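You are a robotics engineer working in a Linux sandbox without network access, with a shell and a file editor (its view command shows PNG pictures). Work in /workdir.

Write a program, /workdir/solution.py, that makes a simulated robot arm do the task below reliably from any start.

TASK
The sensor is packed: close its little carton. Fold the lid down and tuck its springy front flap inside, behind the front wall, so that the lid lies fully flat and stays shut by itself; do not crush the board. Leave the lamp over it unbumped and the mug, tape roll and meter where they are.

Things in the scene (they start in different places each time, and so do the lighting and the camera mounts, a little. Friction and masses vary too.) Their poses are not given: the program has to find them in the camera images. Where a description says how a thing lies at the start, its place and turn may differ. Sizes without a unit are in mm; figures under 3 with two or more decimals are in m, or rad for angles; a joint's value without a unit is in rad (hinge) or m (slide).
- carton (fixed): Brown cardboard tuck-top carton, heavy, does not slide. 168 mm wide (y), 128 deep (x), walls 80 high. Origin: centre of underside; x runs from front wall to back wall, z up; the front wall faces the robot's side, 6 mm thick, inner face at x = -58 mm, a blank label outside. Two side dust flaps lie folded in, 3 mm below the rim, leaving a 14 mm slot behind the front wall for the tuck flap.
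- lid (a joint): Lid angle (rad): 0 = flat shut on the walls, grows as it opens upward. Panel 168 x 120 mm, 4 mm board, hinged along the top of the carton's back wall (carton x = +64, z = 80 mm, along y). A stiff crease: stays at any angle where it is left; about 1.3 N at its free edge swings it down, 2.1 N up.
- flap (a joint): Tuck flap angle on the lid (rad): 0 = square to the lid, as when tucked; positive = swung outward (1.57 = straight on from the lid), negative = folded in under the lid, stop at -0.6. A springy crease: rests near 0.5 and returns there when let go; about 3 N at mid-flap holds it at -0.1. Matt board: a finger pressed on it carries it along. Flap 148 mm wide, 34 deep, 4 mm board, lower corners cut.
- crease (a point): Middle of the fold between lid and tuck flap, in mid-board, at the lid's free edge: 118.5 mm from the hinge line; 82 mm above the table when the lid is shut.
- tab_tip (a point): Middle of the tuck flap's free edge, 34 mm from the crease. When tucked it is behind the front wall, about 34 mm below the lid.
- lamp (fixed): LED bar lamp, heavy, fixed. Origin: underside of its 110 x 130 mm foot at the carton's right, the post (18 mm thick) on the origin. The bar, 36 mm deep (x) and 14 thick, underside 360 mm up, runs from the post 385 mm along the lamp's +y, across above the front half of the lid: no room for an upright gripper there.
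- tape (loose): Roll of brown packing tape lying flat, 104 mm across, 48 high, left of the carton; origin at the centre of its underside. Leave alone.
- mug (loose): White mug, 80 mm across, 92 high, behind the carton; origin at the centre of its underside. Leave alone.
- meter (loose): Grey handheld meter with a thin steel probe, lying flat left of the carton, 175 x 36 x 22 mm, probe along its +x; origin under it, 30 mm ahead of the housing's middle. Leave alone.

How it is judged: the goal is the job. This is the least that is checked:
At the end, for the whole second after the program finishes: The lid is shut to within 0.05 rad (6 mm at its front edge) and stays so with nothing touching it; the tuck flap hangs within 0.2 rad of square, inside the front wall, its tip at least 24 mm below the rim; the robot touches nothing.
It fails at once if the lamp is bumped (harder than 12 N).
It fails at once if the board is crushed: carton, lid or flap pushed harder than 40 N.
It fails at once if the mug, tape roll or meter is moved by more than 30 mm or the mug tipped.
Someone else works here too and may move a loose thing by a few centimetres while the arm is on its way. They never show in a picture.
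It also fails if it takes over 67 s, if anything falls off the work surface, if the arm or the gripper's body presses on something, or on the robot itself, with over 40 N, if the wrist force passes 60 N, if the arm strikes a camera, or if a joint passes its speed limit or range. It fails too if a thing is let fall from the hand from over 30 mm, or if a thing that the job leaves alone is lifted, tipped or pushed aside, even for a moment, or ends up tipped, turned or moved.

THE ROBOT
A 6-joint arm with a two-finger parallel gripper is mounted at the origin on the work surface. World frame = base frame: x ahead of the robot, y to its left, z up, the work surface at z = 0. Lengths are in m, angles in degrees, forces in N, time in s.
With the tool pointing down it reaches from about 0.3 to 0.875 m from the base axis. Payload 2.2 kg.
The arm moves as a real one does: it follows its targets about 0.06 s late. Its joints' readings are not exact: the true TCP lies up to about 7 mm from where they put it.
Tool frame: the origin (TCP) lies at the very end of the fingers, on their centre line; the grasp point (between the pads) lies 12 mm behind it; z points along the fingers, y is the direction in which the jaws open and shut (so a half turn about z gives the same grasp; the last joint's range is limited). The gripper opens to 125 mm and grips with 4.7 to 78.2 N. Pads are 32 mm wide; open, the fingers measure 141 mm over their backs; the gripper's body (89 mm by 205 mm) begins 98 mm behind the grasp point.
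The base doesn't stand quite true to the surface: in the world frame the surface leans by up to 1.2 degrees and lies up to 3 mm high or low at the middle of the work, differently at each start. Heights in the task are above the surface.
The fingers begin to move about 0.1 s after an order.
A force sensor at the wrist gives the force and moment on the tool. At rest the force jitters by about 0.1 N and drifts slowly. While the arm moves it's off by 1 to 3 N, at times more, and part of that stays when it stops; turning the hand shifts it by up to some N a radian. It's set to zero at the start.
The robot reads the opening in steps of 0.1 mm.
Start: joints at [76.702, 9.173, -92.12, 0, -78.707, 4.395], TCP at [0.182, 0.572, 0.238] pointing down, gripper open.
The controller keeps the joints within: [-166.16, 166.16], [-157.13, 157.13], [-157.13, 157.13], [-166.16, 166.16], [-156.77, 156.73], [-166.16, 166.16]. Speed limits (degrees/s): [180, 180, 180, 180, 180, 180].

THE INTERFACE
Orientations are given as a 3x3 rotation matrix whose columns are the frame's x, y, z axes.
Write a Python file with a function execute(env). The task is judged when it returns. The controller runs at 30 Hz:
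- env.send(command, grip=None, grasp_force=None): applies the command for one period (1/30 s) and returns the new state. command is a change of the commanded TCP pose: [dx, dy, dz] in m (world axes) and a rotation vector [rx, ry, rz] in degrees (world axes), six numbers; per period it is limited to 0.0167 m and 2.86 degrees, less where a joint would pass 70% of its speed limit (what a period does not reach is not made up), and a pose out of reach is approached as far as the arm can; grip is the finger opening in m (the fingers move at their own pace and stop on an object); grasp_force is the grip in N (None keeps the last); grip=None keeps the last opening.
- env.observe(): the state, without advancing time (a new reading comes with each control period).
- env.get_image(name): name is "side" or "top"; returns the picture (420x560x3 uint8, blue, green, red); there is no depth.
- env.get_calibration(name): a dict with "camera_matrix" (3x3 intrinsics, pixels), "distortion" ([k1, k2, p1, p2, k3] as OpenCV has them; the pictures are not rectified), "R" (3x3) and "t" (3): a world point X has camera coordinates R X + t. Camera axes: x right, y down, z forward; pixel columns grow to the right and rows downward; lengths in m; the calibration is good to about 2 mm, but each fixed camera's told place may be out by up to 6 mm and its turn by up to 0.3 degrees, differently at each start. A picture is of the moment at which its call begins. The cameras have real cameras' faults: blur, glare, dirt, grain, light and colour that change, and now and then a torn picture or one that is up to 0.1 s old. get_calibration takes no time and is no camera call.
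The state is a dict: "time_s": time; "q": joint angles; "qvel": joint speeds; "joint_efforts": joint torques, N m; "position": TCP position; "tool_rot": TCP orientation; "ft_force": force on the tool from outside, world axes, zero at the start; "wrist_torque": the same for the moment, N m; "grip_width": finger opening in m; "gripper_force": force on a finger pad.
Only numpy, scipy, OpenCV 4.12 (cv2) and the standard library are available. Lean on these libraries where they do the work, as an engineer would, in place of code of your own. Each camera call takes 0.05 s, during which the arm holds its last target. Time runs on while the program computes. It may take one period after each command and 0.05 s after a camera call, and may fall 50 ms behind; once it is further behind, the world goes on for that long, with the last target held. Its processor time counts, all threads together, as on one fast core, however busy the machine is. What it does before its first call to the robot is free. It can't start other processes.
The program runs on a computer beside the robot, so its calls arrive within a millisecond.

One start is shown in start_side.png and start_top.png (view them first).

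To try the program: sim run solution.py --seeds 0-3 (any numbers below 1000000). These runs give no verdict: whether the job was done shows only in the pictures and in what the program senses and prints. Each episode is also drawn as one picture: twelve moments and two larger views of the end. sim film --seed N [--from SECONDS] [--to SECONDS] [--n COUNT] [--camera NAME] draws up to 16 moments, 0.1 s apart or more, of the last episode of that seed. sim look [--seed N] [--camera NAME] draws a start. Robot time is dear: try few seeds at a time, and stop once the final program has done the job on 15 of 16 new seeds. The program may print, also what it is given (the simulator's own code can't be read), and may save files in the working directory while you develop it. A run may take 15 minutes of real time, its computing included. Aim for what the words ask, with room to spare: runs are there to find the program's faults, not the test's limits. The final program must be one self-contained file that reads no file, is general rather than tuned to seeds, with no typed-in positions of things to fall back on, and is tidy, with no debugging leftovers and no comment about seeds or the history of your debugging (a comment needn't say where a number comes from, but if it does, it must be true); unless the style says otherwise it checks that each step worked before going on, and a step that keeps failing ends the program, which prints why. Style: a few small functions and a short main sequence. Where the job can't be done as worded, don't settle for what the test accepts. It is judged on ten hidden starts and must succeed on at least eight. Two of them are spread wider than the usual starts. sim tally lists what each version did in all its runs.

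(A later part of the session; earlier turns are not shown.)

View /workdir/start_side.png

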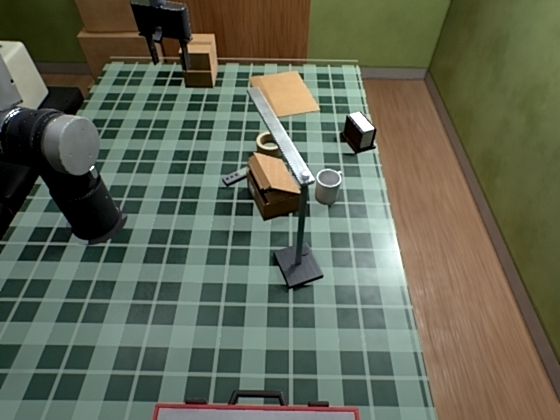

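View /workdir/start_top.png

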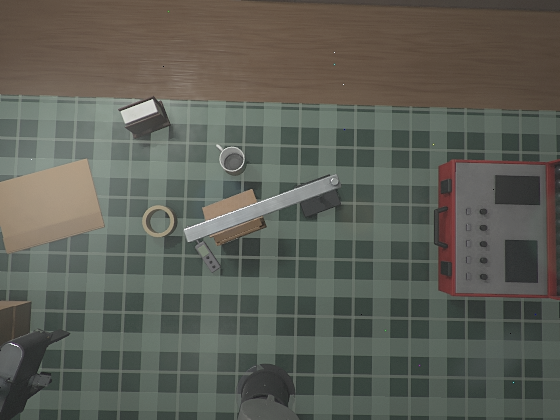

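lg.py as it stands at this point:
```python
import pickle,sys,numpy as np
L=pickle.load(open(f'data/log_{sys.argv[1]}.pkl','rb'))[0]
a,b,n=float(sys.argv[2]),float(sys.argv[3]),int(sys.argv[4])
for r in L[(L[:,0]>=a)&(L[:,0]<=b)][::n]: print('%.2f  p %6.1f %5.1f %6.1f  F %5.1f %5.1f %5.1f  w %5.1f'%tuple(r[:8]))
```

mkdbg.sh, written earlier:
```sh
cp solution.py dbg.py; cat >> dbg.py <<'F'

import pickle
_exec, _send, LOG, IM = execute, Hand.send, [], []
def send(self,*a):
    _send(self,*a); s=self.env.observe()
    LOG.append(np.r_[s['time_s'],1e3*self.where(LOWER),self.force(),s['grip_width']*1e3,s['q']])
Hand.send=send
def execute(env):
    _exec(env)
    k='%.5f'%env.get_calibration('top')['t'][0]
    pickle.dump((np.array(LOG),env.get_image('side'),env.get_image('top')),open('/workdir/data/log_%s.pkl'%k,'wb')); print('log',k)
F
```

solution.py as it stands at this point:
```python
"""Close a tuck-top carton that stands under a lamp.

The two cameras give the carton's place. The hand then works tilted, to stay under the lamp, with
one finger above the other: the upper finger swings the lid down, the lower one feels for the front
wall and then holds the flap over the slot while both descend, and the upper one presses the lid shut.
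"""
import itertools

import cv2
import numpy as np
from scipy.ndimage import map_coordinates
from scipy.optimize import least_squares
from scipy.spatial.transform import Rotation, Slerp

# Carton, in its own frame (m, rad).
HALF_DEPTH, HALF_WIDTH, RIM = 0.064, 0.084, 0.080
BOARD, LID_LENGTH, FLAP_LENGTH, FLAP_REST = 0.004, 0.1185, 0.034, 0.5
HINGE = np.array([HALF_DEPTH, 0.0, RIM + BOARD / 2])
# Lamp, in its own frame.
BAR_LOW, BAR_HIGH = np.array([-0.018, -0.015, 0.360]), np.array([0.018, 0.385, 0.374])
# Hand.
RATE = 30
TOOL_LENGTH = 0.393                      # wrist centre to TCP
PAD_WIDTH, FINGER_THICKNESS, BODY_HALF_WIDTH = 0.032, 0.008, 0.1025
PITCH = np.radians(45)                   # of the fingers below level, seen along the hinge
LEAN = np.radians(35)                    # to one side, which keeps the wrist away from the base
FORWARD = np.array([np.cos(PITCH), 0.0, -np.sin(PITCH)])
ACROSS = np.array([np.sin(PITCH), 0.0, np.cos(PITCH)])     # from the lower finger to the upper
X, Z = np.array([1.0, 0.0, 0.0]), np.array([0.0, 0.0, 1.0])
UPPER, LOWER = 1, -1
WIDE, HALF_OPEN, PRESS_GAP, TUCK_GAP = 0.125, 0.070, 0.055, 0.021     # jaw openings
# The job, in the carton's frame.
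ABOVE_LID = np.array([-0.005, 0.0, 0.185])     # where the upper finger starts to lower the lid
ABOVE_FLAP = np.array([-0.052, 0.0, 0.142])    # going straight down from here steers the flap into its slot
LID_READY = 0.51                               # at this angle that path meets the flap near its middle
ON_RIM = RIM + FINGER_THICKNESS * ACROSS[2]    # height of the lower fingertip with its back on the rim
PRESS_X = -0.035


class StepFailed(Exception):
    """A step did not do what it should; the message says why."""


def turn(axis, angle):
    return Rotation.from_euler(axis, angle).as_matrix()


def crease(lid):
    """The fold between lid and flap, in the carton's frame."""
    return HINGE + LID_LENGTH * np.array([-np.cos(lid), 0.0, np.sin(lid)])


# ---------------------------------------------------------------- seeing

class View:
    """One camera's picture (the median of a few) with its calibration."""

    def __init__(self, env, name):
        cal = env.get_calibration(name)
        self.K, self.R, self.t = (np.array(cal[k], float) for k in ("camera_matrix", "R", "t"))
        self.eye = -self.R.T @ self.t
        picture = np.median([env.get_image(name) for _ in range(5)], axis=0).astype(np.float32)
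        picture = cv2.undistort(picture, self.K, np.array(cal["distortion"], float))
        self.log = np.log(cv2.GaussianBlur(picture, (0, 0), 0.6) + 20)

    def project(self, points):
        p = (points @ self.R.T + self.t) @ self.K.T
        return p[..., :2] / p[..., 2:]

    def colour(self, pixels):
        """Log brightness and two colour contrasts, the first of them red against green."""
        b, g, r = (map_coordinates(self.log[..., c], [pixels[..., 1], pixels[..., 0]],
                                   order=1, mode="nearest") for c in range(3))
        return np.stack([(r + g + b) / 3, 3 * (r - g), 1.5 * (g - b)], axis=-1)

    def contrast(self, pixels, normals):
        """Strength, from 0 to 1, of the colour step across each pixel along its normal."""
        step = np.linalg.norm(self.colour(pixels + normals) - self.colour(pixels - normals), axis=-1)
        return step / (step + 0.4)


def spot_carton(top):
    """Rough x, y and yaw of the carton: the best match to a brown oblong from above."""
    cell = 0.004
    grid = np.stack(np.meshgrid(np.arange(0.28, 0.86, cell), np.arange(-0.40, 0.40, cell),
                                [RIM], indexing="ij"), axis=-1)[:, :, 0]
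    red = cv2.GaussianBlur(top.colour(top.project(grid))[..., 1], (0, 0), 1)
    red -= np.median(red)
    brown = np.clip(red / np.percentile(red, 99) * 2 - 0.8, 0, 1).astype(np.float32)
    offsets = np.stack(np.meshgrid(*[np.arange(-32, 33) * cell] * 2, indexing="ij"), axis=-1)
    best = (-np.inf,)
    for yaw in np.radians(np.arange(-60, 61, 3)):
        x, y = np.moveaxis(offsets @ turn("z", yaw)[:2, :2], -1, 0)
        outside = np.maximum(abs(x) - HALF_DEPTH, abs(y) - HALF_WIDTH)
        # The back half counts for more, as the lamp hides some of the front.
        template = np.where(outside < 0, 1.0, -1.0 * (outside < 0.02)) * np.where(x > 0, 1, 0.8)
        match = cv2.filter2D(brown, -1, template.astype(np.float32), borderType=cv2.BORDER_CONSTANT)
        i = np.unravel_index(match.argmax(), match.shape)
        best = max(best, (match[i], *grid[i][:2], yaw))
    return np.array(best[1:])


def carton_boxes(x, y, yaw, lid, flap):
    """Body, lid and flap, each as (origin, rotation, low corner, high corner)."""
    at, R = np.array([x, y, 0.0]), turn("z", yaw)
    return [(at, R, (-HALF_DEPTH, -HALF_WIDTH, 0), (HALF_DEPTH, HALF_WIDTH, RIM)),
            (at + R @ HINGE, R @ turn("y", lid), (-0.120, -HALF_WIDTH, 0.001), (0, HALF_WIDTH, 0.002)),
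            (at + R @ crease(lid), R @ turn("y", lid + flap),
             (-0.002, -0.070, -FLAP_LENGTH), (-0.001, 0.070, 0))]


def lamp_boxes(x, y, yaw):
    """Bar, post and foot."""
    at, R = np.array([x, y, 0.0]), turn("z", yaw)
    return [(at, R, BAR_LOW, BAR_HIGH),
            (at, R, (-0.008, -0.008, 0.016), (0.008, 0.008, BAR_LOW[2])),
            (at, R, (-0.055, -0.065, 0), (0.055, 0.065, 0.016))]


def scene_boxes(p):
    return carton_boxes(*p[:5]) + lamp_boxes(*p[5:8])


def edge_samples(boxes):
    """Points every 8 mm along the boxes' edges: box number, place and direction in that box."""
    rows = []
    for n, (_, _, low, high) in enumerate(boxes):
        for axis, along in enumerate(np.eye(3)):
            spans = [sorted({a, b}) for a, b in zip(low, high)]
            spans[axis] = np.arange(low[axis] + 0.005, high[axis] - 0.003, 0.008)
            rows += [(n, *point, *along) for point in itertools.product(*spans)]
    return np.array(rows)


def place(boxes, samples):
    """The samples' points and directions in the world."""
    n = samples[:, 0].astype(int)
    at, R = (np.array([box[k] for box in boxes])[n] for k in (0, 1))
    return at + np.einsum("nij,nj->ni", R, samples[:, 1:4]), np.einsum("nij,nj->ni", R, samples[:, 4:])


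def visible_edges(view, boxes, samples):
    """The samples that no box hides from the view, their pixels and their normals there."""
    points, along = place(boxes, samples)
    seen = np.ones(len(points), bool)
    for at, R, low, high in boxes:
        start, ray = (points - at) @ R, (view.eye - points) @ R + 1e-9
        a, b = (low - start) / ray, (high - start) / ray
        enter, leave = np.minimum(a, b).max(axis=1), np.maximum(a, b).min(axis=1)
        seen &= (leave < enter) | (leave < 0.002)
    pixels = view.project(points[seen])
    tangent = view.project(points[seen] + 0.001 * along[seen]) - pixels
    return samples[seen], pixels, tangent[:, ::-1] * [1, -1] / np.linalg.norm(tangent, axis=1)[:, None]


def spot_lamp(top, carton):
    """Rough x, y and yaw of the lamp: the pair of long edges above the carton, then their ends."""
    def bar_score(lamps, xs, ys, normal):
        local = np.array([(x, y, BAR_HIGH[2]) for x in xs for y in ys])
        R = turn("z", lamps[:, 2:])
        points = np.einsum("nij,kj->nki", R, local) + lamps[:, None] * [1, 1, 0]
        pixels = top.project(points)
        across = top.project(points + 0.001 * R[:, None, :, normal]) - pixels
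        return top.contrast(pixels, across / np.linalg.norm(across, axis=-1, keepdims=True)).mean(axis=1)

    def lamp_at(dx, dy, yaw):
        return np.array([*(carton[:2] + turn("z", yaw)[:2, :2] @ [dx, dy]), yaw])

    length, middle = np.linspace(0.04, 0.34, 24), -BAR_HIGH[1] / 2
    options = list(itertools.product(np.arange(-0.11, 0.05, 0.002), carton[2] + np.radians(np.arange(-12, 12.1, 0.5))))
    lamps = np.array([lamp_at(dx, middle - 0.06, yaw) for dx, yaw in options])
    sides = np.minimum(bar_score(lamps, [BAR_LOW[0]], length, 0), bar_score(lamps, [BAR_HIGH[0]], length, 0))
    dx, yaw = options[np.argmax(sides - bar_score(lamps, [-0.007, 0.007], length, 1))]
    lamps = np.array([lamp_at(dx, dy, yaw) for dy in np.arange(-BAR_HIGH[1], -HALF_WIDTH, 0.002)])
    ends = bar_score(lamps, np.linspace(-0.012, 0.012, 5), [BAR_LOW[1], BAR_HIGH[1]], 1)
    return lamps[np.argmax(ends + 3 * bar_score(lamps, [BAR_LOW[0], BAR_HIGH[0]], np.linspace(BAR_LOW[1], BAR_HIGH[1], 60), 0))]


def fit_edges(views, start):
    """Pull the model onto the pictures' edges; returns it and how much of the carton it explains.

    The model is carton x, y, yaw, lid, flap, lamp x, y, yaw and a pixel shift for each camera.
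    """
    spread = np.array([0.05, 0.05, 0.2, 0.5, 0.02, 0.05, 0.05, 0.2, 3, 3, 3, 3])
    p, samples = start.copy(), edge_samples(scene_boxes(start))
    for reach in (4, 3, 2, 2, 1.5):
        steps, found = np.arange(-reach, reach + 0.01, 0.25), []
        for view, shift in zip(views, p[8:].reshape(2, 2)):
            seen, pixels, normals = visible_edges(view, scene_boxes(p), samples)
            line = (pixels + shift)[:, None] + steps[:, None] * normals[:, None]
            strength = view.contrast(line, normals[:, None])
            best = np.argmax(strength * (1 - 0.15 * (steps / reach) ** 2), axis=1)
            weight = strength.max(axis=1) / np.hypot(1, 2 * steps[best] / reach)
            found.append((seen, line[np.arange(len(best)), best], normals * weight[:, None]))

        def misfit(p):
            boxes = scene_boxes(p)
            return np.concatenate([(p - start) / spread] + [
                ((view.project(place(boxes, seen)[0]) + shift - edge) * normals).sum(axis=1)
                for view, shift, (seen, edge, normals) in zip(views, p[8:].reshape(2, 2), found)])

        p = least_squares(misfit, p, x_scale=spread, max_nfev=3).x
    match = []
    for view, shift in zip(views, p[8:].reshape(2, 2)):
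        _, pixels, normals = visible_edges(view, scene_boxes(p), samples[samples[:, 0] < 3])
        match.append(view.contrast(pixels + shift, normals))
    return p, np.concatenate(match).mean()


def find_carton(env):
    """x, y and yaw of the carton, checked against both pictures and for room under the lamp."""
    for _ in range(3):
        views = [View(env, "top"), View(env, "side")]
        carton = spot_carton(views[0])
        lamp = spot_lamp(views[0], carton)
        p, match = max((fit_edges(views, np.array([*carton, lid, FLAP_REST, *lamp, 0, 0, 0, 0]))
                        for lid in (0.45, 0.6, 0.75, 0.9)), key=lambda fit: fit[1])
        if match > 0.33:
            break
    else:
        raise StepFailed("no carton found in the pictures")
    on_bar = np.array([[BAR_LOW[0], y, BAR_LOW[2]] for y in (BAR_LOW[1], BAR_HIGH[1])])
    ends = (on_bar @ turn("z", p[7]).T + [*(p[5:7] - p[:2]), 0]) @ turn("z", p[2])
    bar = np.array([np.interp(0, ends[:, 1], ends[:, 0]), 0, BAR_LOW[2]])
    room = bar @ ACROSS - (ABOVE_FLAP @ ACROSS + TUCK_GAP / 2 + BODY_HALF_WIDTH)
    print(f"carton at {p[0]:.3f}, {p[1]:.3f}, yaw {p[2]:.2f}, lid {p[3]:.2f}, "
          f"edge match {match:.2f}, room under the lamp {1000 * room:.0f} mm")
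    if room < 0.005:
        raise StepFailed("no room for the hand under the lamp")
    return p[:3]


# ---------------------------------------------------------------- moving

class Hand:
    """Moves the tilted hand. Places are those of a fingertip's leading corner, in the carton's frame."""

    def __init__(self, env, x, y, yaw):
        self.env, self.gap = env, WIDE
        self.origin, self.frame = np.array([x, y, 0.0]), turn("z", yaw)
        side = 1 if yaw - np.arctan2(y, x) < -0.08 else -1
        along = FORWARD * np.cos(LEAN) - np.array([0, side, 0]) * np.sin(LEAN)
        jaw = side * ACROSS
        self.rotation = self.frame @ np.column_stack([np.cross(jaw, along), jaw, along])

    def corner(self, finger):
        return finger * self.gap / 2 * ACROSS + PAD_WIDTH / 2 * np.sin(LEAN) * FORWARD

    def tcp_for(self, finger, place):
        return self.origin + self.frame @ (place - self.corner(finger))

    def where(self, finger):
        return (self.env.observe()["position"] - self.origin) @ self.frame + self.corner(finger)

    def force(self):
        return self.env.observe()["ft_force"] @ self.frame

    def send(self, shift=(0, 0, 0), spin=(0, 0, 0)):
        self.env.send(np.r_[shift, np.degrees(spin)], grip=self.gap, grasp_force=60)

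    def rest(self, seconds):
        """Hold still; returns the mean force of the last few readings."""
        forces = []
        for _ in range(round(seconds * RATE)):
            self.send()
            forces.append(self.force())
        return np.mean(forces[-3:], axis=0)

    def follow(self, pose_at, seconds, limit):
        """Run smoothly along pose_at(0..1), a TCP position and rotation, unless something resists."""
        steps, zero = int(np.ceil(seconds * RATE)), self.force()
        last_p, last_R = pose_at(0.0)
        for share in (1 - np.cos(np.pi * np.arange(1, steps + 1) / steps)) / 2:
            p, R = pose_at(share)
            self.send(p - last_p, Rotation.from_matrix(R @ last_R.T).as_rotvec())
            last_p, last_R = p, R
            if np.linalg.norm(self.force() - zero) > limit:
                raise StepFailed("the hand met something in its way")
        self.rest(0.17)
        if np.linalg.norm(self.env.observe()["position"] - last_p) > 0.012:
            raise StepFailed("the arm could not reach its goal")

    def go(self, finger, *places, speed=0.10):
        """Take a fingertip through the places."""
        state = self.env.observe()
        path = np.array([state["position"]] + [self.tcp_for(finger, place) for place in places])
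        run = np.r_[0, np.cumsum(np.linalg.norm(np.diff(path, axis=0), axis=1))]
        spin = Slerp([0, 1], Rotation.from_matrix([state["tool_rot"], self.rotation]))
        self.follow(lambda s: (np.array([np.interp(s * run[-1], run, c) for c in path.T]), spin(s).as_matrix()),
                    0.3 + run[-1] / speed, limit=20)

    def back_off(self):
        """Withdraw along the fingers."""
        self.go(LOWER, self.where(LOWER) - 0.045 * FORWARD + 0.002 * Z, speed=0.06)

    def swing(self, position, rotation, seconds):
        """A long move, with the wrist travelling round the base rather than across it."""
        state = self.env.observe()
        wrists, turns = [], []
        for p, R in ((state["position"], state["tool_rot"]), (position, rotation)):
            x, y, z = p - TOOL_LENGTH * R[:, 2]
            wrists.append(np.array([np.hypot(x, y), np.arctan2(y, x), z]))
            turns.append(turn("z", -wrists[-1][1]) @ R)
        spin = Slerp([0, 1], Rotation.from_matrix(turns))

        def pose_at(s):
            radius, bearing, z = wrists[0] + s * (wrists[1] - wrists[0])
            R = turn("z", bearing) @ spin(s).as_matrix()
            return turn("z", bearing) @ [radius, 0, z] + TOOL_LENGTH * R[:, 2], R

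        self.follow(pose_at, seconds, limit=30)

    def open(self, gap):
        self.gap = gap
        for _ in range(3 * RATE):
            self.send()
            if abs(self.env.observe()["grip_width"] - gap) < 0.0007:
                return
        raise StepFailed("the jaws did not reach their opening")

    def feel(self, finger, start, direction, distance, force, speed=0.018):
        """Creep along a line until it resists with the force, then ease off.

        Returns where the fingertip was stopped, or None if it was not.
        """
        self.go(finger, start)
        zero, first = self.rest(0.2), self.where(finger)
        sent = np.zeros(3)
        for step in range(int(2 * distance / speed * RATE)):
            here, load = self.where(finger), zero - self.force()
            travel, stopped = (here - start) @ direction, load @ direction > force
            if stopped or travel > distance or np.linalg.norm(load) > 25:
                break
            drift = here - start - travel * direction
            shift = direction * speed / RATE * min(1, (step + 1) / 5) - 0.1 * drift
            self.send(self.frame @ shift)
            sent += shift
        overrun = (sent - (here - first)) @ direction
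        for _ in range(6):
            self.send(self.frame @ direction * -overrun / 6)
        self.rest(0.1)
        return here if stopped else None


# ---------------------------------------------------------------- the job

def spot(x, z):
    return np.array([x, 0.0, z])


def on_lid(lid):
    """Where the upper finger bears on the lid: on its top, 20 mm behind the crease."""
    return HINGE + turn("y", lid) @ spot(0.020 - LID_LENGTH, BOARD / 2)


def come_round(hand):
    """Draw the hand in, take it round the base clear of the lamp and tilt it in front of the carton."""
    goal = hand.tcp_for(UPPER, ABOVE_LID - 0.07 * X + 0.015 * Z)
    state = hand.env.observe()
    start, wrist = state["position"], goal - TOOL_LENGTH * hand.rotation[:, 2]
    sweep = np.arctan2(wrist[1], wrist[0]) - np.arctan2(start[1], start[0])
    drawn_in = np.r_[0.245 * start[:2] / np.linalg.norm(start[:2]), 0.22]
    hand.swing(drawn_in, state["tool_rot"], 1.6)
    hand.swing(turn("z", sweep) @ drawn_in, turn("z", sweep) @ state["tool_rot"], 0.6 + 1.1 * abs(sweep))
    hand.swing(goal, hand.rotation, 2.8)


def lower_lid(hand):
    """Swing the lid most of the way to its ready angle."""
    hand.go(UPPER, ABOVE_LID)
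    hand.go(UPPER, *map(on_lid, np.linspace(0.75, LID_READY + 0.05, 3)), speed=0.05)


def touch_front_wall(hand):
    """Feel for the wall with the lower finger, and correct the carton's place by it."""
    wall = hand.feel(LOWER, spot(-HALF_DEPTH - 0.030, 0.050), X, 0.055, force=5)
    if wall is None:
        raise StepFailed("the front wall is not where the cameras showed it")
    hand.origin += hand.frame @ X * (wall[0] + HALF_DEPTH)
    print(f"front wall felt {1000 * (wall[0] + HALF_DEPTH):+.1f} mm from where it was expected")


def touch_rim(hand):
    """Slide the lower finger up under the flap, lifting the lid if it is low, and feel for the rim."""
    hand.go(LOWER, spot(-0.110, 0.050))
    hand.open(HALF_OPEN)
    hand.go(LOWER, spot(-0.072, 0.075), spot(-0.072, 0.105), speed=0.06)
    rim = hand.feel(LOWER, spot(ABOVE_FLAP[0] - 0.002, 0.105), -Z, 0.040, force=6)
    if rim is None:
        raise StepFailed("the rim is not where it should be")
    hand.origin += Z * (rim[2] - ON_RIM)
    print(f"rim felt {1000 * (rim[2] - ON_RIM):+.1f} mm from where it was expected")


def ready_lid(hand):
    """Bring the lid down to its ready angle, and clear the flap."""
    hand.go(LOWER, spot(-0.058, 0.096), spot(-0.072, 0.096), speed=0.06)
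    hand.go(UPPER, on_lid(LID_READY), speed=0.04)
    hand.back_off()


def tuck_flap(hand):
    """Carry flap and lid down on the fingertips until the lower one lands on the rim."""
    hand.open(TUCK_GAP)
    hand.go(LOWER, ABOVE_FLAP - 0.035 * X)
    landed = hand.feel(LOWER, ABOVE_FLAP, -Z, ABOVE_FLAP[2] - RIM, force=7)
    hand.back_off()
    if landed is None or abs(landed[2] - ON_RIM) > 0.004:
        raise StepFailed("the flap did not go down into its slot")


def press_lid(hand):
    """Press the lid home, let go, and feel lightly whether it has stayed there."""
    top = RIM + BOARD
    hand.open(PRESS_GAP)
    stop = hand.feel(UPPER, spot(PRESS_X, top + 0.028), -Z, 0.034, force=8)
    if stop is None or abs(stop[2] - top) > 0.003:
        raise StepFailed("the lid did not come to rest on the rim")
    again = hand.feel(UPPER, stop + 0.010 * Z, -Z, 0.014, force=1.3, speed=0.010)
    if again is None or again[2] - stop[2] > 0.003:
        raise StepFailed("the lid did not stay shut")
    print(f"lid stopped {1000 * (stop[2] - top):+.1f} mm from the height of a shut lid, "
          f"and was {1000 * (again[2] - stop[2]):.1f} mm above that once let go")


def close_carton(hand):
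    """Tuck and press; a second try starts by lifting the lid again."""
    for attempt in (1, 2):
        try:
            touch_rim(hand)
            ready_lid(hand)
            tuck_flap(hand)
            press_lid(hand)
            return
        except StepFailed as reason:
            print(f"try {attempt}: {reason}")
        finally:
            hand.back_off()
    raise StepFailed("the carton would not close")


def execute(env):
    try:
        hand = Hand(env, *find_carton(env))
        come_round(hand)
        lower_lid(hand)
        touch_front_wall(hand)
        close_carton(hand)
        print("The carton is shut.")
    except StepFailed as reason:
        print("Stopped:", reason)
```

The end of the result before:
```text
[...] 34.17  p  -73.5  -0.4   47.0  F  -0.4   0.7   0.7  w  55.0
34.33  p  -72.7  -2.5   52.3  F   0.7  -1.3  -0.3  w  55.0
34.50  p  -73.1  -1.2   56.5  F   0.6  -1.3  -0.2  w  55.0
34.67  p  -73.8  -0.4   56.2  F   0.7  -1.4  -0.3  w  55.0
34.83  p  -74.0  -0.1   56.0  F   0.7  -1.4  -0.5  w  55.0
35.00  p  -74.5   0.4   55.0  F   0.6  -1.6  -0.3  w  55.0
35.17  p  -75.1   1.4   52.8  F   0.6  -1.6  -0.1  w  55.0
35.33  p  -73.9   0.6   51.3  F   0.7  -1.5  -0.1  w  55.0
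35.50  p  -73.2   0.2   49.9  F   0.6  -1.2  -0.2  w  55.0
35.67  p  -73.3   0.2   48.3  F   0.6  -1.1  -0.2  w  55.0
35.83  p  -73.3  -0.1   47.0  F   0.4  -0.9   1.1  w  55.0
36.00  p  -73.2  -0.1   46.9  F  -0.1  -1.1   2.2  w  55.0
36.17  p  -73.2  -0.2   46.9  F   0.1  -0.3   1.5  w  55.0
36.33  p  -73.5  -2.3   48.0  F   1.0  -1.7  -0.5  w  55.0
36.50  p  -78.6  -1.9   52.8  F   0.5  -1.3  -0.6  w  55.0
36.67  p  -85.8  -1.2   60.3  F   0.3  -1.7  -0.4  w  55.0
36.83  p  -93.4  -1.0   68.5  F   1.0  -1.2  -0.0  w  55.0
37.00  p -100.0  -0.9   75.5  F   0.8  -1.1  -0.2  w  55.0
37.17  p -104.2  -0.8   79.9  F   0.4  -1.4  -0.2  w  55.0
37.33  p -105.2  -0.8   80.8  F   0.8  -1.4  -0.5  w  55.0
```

```bash
cd /workdir; python3 - <<'E'
s=open('solution.py').read()
a='''    hand.go(LOWER, spot(-0.110, 0.050))
    hand.open(HALF_OPEN)
    hand.go(LOWER, spot(-0.072, 0.075), spot(-0.072, 0.105), speed=0.06)
'''
assert a in s
s=s.replace(a,'''    hand.open(WIDE)
    hand.go(LOWER, spot(-0.070, 0.052))
    hand.go(LOWER, spot(-0.070, 0.086), speed=0.06)
    hand.open(HALF_OPEN)
''')
open('solution.py','w').write(s)
E
sh mkdbg.sh
for v in a:-0.007 b:0.003 c:-0.0025; do n=${v%%:*}; d=${v##*:}; cp dbg.py dbg_$n.py; cat >> dbg_$n.py <<E
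_tuck=tuck_flap; N=[0]
def tuck_flap(h):
    d=$d*(N[0]==0); N[0]+=1
    ABOVE_FLAP[0]+=d
    try: _tuck(h)
    finally: ABOVE_FLAP[0]-=d; print('tuck ended',h.env.observe()['time_s'])
E
done; sim run dbg_a.py --seeds 8 --film;  sim run dbg_b.py --seeds 21; sim run dbg_c.py --seeds 7
```

```text
seed 8: ran (52.91 s, 0.74 s of it while the program computed)
  peaks (forces smoothed over 0.04 s; joint_speed as a share of its limit): {'wrist_N': 17.7, 'joint_speed': 0.36}
  printed:
    carton at 0.497, 0.074, yaw 0.23, lid 0.70, edge match 0.51, room under the lamp 57 mm
    front wall felt -4.4 mm from where it was expected
    rim felt -4.0 mm from where it was expected
    tuck ended 27.1083
    try 1: the flap did not go down into its slot
    rim felt +0.0 mm from where it was expected
    tuck ended 44.675
    lid stopped +0.4 mm from the height of a shut lid, and was 0.5 mm above that once let go
    The carton is shut.
    log -0.04723
seed 8 drawn, picture: /workdir/pics/film_35_8.png
1 run
seed 21: ran (50.85 s, 0.78 s of it while the program computed)
  peaks (forces smoothed over 0.04 s; joint_speed as a share of its limit): {'wrist_N': 30.08, 'joint_speed': 0.31}
  printed:
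    carton at 0.668, 0.004, yaw -0.34, lid 0.57, edge match 0.46, room under the lamp 58 mm
    front wall felt -15.1 mm from where it was expected
    rim felt -5.1 mm from where it was expected
    tuck ended 25.85
    try 1: the hand met something in its way
    rim felt +0.9 mm from where it was expected
    tuck ended 42.35
    lid stopped -1.7 mm from the height of a shut lid, and was 0.6 mm above that once let go
    The carton is shut.
    log -0.01718
seed 21 drawn, picture: /workdir/pics/film_36_21.png
1 run
seed 7: ran (35.53 s, 0.76 s of it while the program computed)
  peaks (forces smoothed over 0.04 s; joint_speed as a share of its limit): {'wrist_N': 15.3, 'joint_speed': 0.32}
  printed:
    carton at 0.514, 0.103, yaw -0.24, lid 0.69, edge match 0.48, room under the lamp 35 mm
    front wall felt +2.5 mm from where it was expected
    rim felt -3.4 mm from where it was expected
    tuck ended 27.1583
    lid stopped +0.2 mm from the height of a shut lid, and was 0.7 mm above that once let go
    The carton is shut.
    log -0.01717
seed 7 drawn, picture: /workdir/pics/film_37_7.png
1 run
```

```bash
cd /workdir; python3 lg.py -0.01718 23 26.5 2; echo; python3 lg.py -0.01718 38 50 4; echo; python3 lg.py -0.01717 22.5 30 4
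```

View /workdir/pics/film_36_21.png

```text
23.02  p  -49.5  -0.1  126.4  F  -1.1  -0.8   1.7  w  21.0
23.08  p  -49.5  -0.1  125.2  F  -1.1  -0.8   1.8  w  21.0
23.15  p  -49.5  -0.1  124.0  F  -1.2  -1.0   2.0  w  21.0
23.22  p  -49.5  -0.1  122.8  F  -1.7  -1.3   2.0  w  21.0
23.28  p  -49.4  -0.1  121.5  F  -2.0  -1.4   2.2  w  21.0
23.35  p  -49.2  -0.2  120.3  F  -2.1  -1.3   2.1  w  21.0
23.42  p  -49.1  -0.2  119.0  F  -2.3  -0.9   2.1  w  21.0
23.48  p  -49.0  -0.2  117.8  F  -2.8  -0.9   2.6  w  21.0
23.55  p  -49.0  -0.3  116.6  F  -3.0  -0.9   2.7  w  21.0
23.62  p  -48.9  -0.3  115.4  F  -3.6  -0.9   2.6  w  21.0
23.68  p  -48.9  -0.3  114.2  F  -3.9  -1.1   2.4  w  21.0
23.75  p  -49.0  -0.3  113.0  F  -4.0  -1.3   2.5  w  21.0
23.82  p  -49.0  -0.3  111.7  F  -4.1  -1.0   2.6  w  21.0
23.88  p  -49.0  -0.3  110.5  F  -4.4  -1.4   2.5  w  21.0
23.95  p  -49.0  -0.3  109.3  F  -4.6  -1.4   2.4  w  21.0
24.02  p  -49.1  -0.3  108.0  F  -4.8  -1.5   2.9  w  21.0
24.08  p  -49.1  -0.4  106.8  F  -5.2  -1.5   2.5  w  21.0
24.15  p  -49.2  -0.4  105.5  F  -5.3  -1.5   2.7  w  21.0
24.22  p  -49.3  -0.4  104.2  F  -5.5  -1.7   2.5  w  21.0
24.28  p  -49.4  -0.4  102.9  F  -5.6  -1.5   2.6  w  21.0
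24.35  p  -49.4  -0.5  101.5  F  -5.9  -1.3   2.5  w  21.0
24.42  p  -49.5  -0.5  100.2  F  -5.9  -1.5   2.3  w  21.0
24.48  p  -49.6  -0.5   98.8  F  -6.2  -1.2   2.3  w  21.0
24.55  p  -49.9  -0.6   97.5  F  -8.2  -0.8   3.2  w  21.0
24.62  p  -50.1  -0.7   95.8  F  -9.0  -0.6   3.0  w  21.0
24.68  p  -50.3  -0.7   94.4  F  -9.7  -0.6   3.2  w  21.1
24.75  p  -50.3  -0.7   93.0  F -10.8  -0.9   2.5  w  21.1
24.82  p  -50.4  -0.8   91.5  F -11.5  -0.6   2.3  w  21.1
24.88  p  -50.4  -0.8   90.0  F -12.4  -0.4   2.6  w  21.1
24.95  p  -50.4  -0.8   88.6  F -13.2  -0.5   2.7  w  21.1
25.02  p  -50.4  -0.8   87.2  F -13.3  -0.6   2.3  w  21.1
25.08  p  -50.3  -0.9   85.8  F -13.9  -0.7   2.3  w  21.1
25.15  p  -50.3  -0.9   84.4  F -13.8  -1.1   2.0  w  21.1
25.22  p  -50.1  -0.9   83.7  F -16.9  -0.2   5.1  w  21.1
25.28  p  -50.0  -1.0   83.4  F -20.7   0.5   9.0  w  21.1
25.35  p  -49.9  -1.0   83.2  F -23.7   1.2  12.2  w  21.1
25.42  p  -49.9  -1.0   83.2  F -24.8   1.4  13.5  w  21.1
25.48  p  -49.9  -1.0   83.2  F -25.3   1.5  14.1  w  21.1
25.55  p  -49.9  -1.0   83.1  F -26.1   1.8  14.9  w  21.1
25.62  p  -49.9  -1.0   83.1  F -26.1   1.8  14.8  w  21.1
25.68  p  -49.9  -1.0   83.1  F -25.9   1.6  14.5  w  21.1
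25.75  p  -49.9  -1.0   83.1  F -23.8   0.4  11.7  w  21.1
25.82  p  -50.0  -0.9   83.2  F -14.8  -2.8   3.8  w  21.1
25.88  p  -50.4  -0.8   83.7  F  -4.8  -4.3  -3.2  w  21.1
25.95  p  -51.1  -0.3   85.5  F  -6.6  -4.8  -0.9  w  21.1
26.02  p  -51.3  -0.5   85.6  F  -5.3  -4.3  -1.9  w  21.1
26.08  p  -52.5  -0.4   86.4  F  -5.2  -4.3  -2.0  w  21.1
26.15  p  -53.8  -0.4   88.4  F  -4.3  -4.2  -2.0  w  21.1
26.22  p  -55.2   0.6   90.9  F  -1.5  -3.0  -1.6  w  21.0
26.28  p  -55.6   3.6   95.3  F   0.9   0.5  -0.3  w  21.0
26.35  p  -58.4   4.0   99.6  F   0.4  -0.1   0.1  w  21.0
26.42  p  -62.3   3.4  102.8  F   0.5  -0.6  -0.4  w  21.0
26.48  p  -65.9   3.3  106.2  F   0.4  -0.6  -0.4  w  21.0

38.02  p  -51.6   0.8  138.5  F   0.3  -0.4   0.2  w  21.0
38.15  p  -52.1   0.2  135.6  F   0.4  -0.5  -0.4  w  21.0
38.28  p  -52.3   0.0  132.9  F   0.4  -0.7  -0.2  w  21.0
38.42  p  -52.3   0.1  130.5  F   0.6  -0.6  -0.1  w  21.0
38.55  p  -52.3   0.2  128.0  F   0.3  -0.3  -0.0  w  21.0
38.68  p  -52.3   0.4  125.6  F   0.3  -0.3   0.0  w  21.0
38.82  p  -52.2   0.2  123.2  F   0.6  -0.4  -0.0  w  21.0
38.95  p  -52.0  -0.3  120.8  F   0.2  -0.7  -0.1  w  21.0
39.08  p  -51.9  -0.4  118.4  F   0.2  -0.4  -0.1  w  21.0
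39.22  p  -51.9  -0.3  116.0  F   0.4  -0.6  -0.1  w  21.0
39.35  p  -51.9  -0.2  113.6  F   0.1  -0.6  -0.3  w  21.0
39.48  p  -51.9  -0.1  111.2  F   0.2  -0.7  -0.1  w  21.0
39.62  p  -51.9  -0.0  108.8  F   0.4  -0.7   0.1  w  21.0
39.75  p  -52.1  -0.1  106.3  F   0.4  -0.5   0.3  w  21.0
39.88  p  -52.1   0.0  103.9  F   0.2  -0.6  -0.1  w  21.0
40.02  p  -51.9  -0.0  101.7  F   0.4  -0.4   0.8  w  21.0
40.15  p  -52.0  -0.1   99.6  F  -1.3  -0.4   1.5  w  21.0
40.28  p  -52.2  -0.1   97.0  F  -1.6  -0.4   1.8  w  21.0
40.42  p  -52.3  -0.2   94.2  F  -2.6  -0.1   1.5  w  21.0
40.55  p  -52.4  -0.3   91.5  F  -3.5   0.4   1.4  w  21.0
40.68  p  -52.5  -0.4   88.8  F  -4.6   0.4   1.5  w  21.0
40.82  p  -52.2  -0.5   88.1  F  -9.8   3.0   8.9  w  21.0
40.95  p  -52.2  -0.5   88.0  F -10.4   3.2   9.3  w  21.0
41.08  p  -52.2  -0.4   88.2  F  -9.2   2.4   6.9  w  21.0
41.22  p  -52.2  -0.4   88.2  F  -8.4   2.1   5.7  w  21.0
41.35  p  -53.0  -0.2   89.7  F   0.7  -0.3  -0.7  w  21.0
41.48  p  -57.2  -0.2   95.3  F   0.6  -0.6  -0.4  w  21.0
41.62  p  -63.4   0.1  101.8  F   0.6  -0.0  -0.5  w  21.0
41.75  p  -69.8   0.5  108.5  F   0.2  -0.4  -0.0  w  21.0
41.88  p  -75.7   0.7  114.6  F   0.6  -1.0  -0.3  w  21.0
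42.02  p  -80.2   0.7  119.3  F   0.7  -0.6   0.0  w  21.0
42.15  p  -82.8   0.6  122.0  F  -0.0  -0.4  -0.2  w  21.0
42.28  p  -83.3   0.5  122.4  F   0.5  -0.4  -0.3  w  21.0
42.42  p  -95.3   0.5  110.4  F   0.5  -0.3  -0.2  w  21.0
42.55  p  -95.4   0.4  110.3  F   0.3  -0.5  -0.2  w  38.1
42.68  p  -95.4   0.4  110.3  F   0.4  -0.6  -0.2  w  53.9
42.82  p  -95.4   0.4  110.3  F   0.4  -0.7   0.3  w  54.9
42.95  p  -94.0  -0.4  105.2  F  -0.4  -0.5   0.3  w  55.0
43.08  p  -88.0  -0.1   95.7  F   0.2  -0.4  -0.0  w  55.0
43.22  p  -81.6  -0.5   84.8  F   0.1  -0.1  -0.1  w  55.0
43.35  p  -76.4  -0.8   76.1  F   0.6  -0.5  -0.3  w  55.0
43.48  p  -74.0  -0.8   72.4  F   0.7  -0.4  -0.5  w  55.0
43.62  p  -73.7  -0.3   72.7  F   0.5   0.1  -0.1  w  55.0
43.75  p  -73.7  -0.2   73.0  F   0.3  -0.3  -0.1  w  55.0
43.88  p  -73.7  -0.4   73.0  F   0.1  -0.6  -0.3  w  55.0
44.02  p  -73.6  -0.0   72.6  F   0.5  -0.4   0.3  w  55.0
44.15  p  -73.8  -0.1   69.8  F   0.0  -0.8  -0.1  w  55.0
44.28  p  -73.9  -0.2   67.1  F   0.3  -0.6  -0.1  w  55.0
44.42  p  -74.0  -0.3   64.4  F   0.2  -0.6  -0.3  w  55.0
44.55  p  -74.0   0.1   62.1  F   0.5  -0.6   0.0  w  55.0
44.68  p  -74.0   0.3   59.7  F   0.6  -0.3  -0.1  w  55.0
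44.82  p  -74.0   0.4   57.3  F   0.1  -0.6   0.0  w  55.0
44.95  p  -74.1   0.4   54.9  F   0.3  -0.8  -0.1  w  55.0
45.08  p  -74.1   0.5   52.5  F   0.3  -0.8   0.1  w  55.0
45.22  p  -74.1   0.5   50.1  F   0.3  -0.9  -0.1  w  55.0
45.35  p  -73.9  -0.1   47.7  F   0.4  -0.8  -0.1  w  55.0
45.48  p  -73.9  -0.5   45.2  F   0.3  -0.5  -0.2  w  55.0
45.62  p  -73.6  -0.5   43.8  F  -2.0  -0.1   3.4  w  55.0
45.75  p  -73.4  -0.6   43.3  F  -7.4   1.8  10.3  w  55.0
45.88  p  -73.3  -0.6   43.3  F  -6.7   0.8   7.9  w  55.0
46.02  p  -73.3  -0.3   43.8  F  -1.8  -1.3   2.8  w  55.0
46.15  p  -73.4  -0.3   44.0  F  -0.6  -1.6   1.2  w  55.0
46.28  p  -73.2   1.3   47.6  F   0.2  -0.1  -0.3  w  55.0
46.42  p  -73.3   0.9   52.7  F   0.3  -0.5   0.4  w  55.0
46.55  p  -73.7   0.2   53.0  F   0.4  -0.6  -0.5  w  55.0
46.68  p  -73.8  -0.1   53.2  F   0.4  -0.4  -0.2  w  55.0
46.82  p  -73.9  -0.3   53.2  F   0.3  -0.7  -0.1  w  55.0
46.95  p  -74.0  -0.6   52.7  F   0.2  -0.5  -0.0  w  55.0
47.08  p  -74.4  -1.2   51.2  F   0.5  -0.6   0.2  w  55.0
47.22  p  -74.3  -1.5   49.5  F   0.6  -0.4   0.0  w  55.0
47.35  p  -73.7  -1.0   48.0  F   0.3  -0.6  -0.1  w  55.0
47.48  p  -73.0  -0.1   47.0  F   0.3  -0.6  -0.0  w  55.0
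47.62  p  -73.0  -0.1   45.8  F   0.3  -0.5  -0.2  w  55.0
47.75  p  -72.9   0.0   44.7  F   0.3  -0.6  -0.0  w  55.0
47.88  p  -72.8  -0.0   44.0  F  -0.3  -0.5   1.6  w  55.0
48.02  p  -72.7  -0.0   43.9  F  -1.0  -0.5   2.3  w  55.0
48.15  p  -72.7   0.0   44.0  F  -0.7  -0.8   1.7  w  55.0
48.28  p  -72.8  -0.1   44.0  F   0.2  -0.2   1.7  w  55.0
48.42  p  -74.6  -0.8   44.6  F   1.0  -0.8  -0.4  w  55.0
48.55  p  -78.9  -1.3   49.0  F   0.8  -0.7  -0.3  w  55.0
48.68  p  -84.3  -0.6   55.4  F   0.7  -0.6  -0.4  w  55.0
48.82  p  -90.4  -0.3   62.1  F   0.4  -0.8  -0.5  w  55.0
48.95  p  -96.3  -0.2   68.4  F   0.3   0.0  -0.3  w  55.0
49.08  p -101.1  -0.2   73.5  F   0.0  -0.9  -0.0  w  55.0
49.22  p -104.2  -0.2   76.8  F   0.5  -0.6   0.2  w  55.0
49.35  p -105.2  -0.3   77.7  F   0.4  -0.5  -0.1  w  55.0

22.52  p  -54.2  -0.1  141.6  F  -0.2  -0.2   0.1  w  21.0
22.66  p  -54.3   0.5  139.7  F   0.0  -0.1  -0.2  w  21.0
22.79  p  -54.2   1.0  137.5  F   0.0   0.2   0.1  w  21.0
22.93  p  -54.3   0.6  135.1  F  -0.1   0.3   0.7  w  21.0
23.06  p  -54.6  -0.1  132.5  F  -0.3   0.1   0.8  w  21.0
23.19  p  -54.7  -0.3  130.1  F  -0.2   0.3   1.3  w  21.0
23.32  p  -54.7  -0.3  127.6  F  -0.3  -0.1   1.0  w  21.0
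23.46  p  -54.8  -0.2  125.0  F  -0.7  -0.2   1.3  w  21.0
23.59  p  -54.8  -0.1  122.6  F  -0.6  -0.4   1.7  w  21.0
23.73  p  -54.8  -0.1  120.2  F  -1.2  -0.7   1.9  w  21.0
23.86  p  -54.8  -0.0  117.7  F  -2.0  -0.5   1.9  w  21.0
23.99  p  -54.6  -0.1  115.4  F  -3.3  -0.2   2.6  w  21.0
24.12  p  -54.5  -0.1  112.9  F  -4.5  -0.1   3.1  w  21.0
24.26  p  -54.4  -0.1  110.5  F  -5.0   0.2   3.7  w  21.1
24.39  p  -54.4  -0.1  108.1  F  -5.6   0.3   3.6  w  21.1
24.52  p  -54.5  -0.1  105.6  F  -5.9   0.1   3.6  w  21.1
24.66  p  -54.6  -0.0  103.1  F  -6.4   0.2   3.7  w  21.1
24.79  p  -54.7  -0.0  100.7  F  -6.6   0.3   3.6  w  21.1
24.93  p  -54.7  -0.0   98.2  F  -6.9   0.5   3.6  w  21.1
25.06  p  -54.7  -0.1   95.7  F  -7.7   0.4   3.4  w  21.1
25.19  p  -54.7  -0.1   93.1  F  -8.1   0.9   3.4  w  21.1
25.32  p  -54.7  -0.1   90.6  F  -8.1   0.9   3.3  w  21.1
25.46  p  -54.8  -0.1   88.0  F  -8.3   0.9   3.2  w  21.1
25.59  p  -54.4  -0.2   86.8  F -10.4   2.0   8.3  w  21.1
25.73  p  -53.8  -0.2   86.5  F  -6.8   0.8   6.6  w  21.0
25.86  p  -53.8  -0.1   86.5  F  -6.4   0.5   5.2  w  21.0
25.99  p  -53.8  -0.1   86.5  F  -6.6   0.7   4.8  w  21.0
26.12  p  -54.5  -0.1   87.0  F   0.8  -1.2  -1.3  w  21.1
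26.26  p  -58.2   0.2   92.4  F   0.7  -0.4  -0.1  w  21.0
26.39  p  -64.1   0.5   98.6  F  -0.1   0.2   0.0  w  21.0
26.52  p  -70.5   0.5  105.2  F   0.5  -0.1  -0.5  w  21.0
26.66  p  -76.5   0.6  111.5  F   0.3  -0.3   0.7  w  21.0
26.79  p  -81.4   0.5  116.6  F  -0.5   0.1  -0.1  w  21.0
26.93  p  -84.5   0.5  119.9  F   0.1  -0.1  -0.1  w  21.0
27.06  p  -85.5   0.4  120.8  F  -0.1   0.0  -0.0  w  21.0
27.19  p  -97.5   0.4  108.8  F  -0.1   0.1  -0.2  w  21.0
27.32  p  -97.5   0.3  108.7  F   0.0  -0.0  -0.2  w  30.4
27.46  p  -97.5   0.2  108.7  F   0.2  -0.1  -0.2  w  52.8
27.59  p  -97.5   0.3  108.8  F   0.1   0.0  -0.2  w  54.9
27.73  p  -96.3  -0.3  106.0  F  -0.6   0.2   0.6  w  55.0
27.86  p  -91.0  -0.9   97.3  F  -0.2  -0.0   0.3  w  55.0
27.99  p  -83.8  -0.7   87.1  F   0.0   0.0  -0.7  w  55.0
28.12  p  -77.7  -0.9   78.0  F  -0.2  -0.2  -0.3  w  55.0
28.26  p  -74.2  -0.9   73.0  F   0.1   0.5  -0.6  w  55.0
28.39  p  -73.7  -0.4   72.8  F  -0.2   0.5   0.3  w  55.0
28.52  p  -73.7  -0.4   72.9  F  -0.3   0.2  -0.1  w  55.0
28.66  p  -73.7  -0.5   73.0  F  -0.3  -0.1  -0.2  w  55.0
28.79  p  -73.6  -0.0   72.8  F  -0.1   0.0   0.3  w  55.0
28.93  p  -73.7   0.0   70.3  F  -0.0  -0.3   0.1  w  55.0
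29.06  p  -73.9   0.0   67.7  F   0.0   0.2   0.3  w  55.0
29.19  p  -74.0  -0.0   65.1  F  -0.2   0.2   0.1  w  55.0
29.32  p  -74.1  -0.1   62.7  F  -0.3   0.2   0.5  w  55.0
29.46  p  -74.0  -0.1   60.9  F  -1.7   0.5   2.6  w  55.0
29.59  p  -74.1  -0.0   58.1  F  -1.7  -0.3   2.2  w  55.0
29.73  p  -74.1   0.1   55.6  F  -1.5  -0.6   1.9  w  55.0
29.86  p  -74.1   0.2   53.1  F  -1.8  -0.6   1.8  w  55.0
29.99  p  -74.1   0.4   50.6  F  -1.7  -0.6   2.0  w  55.0
```

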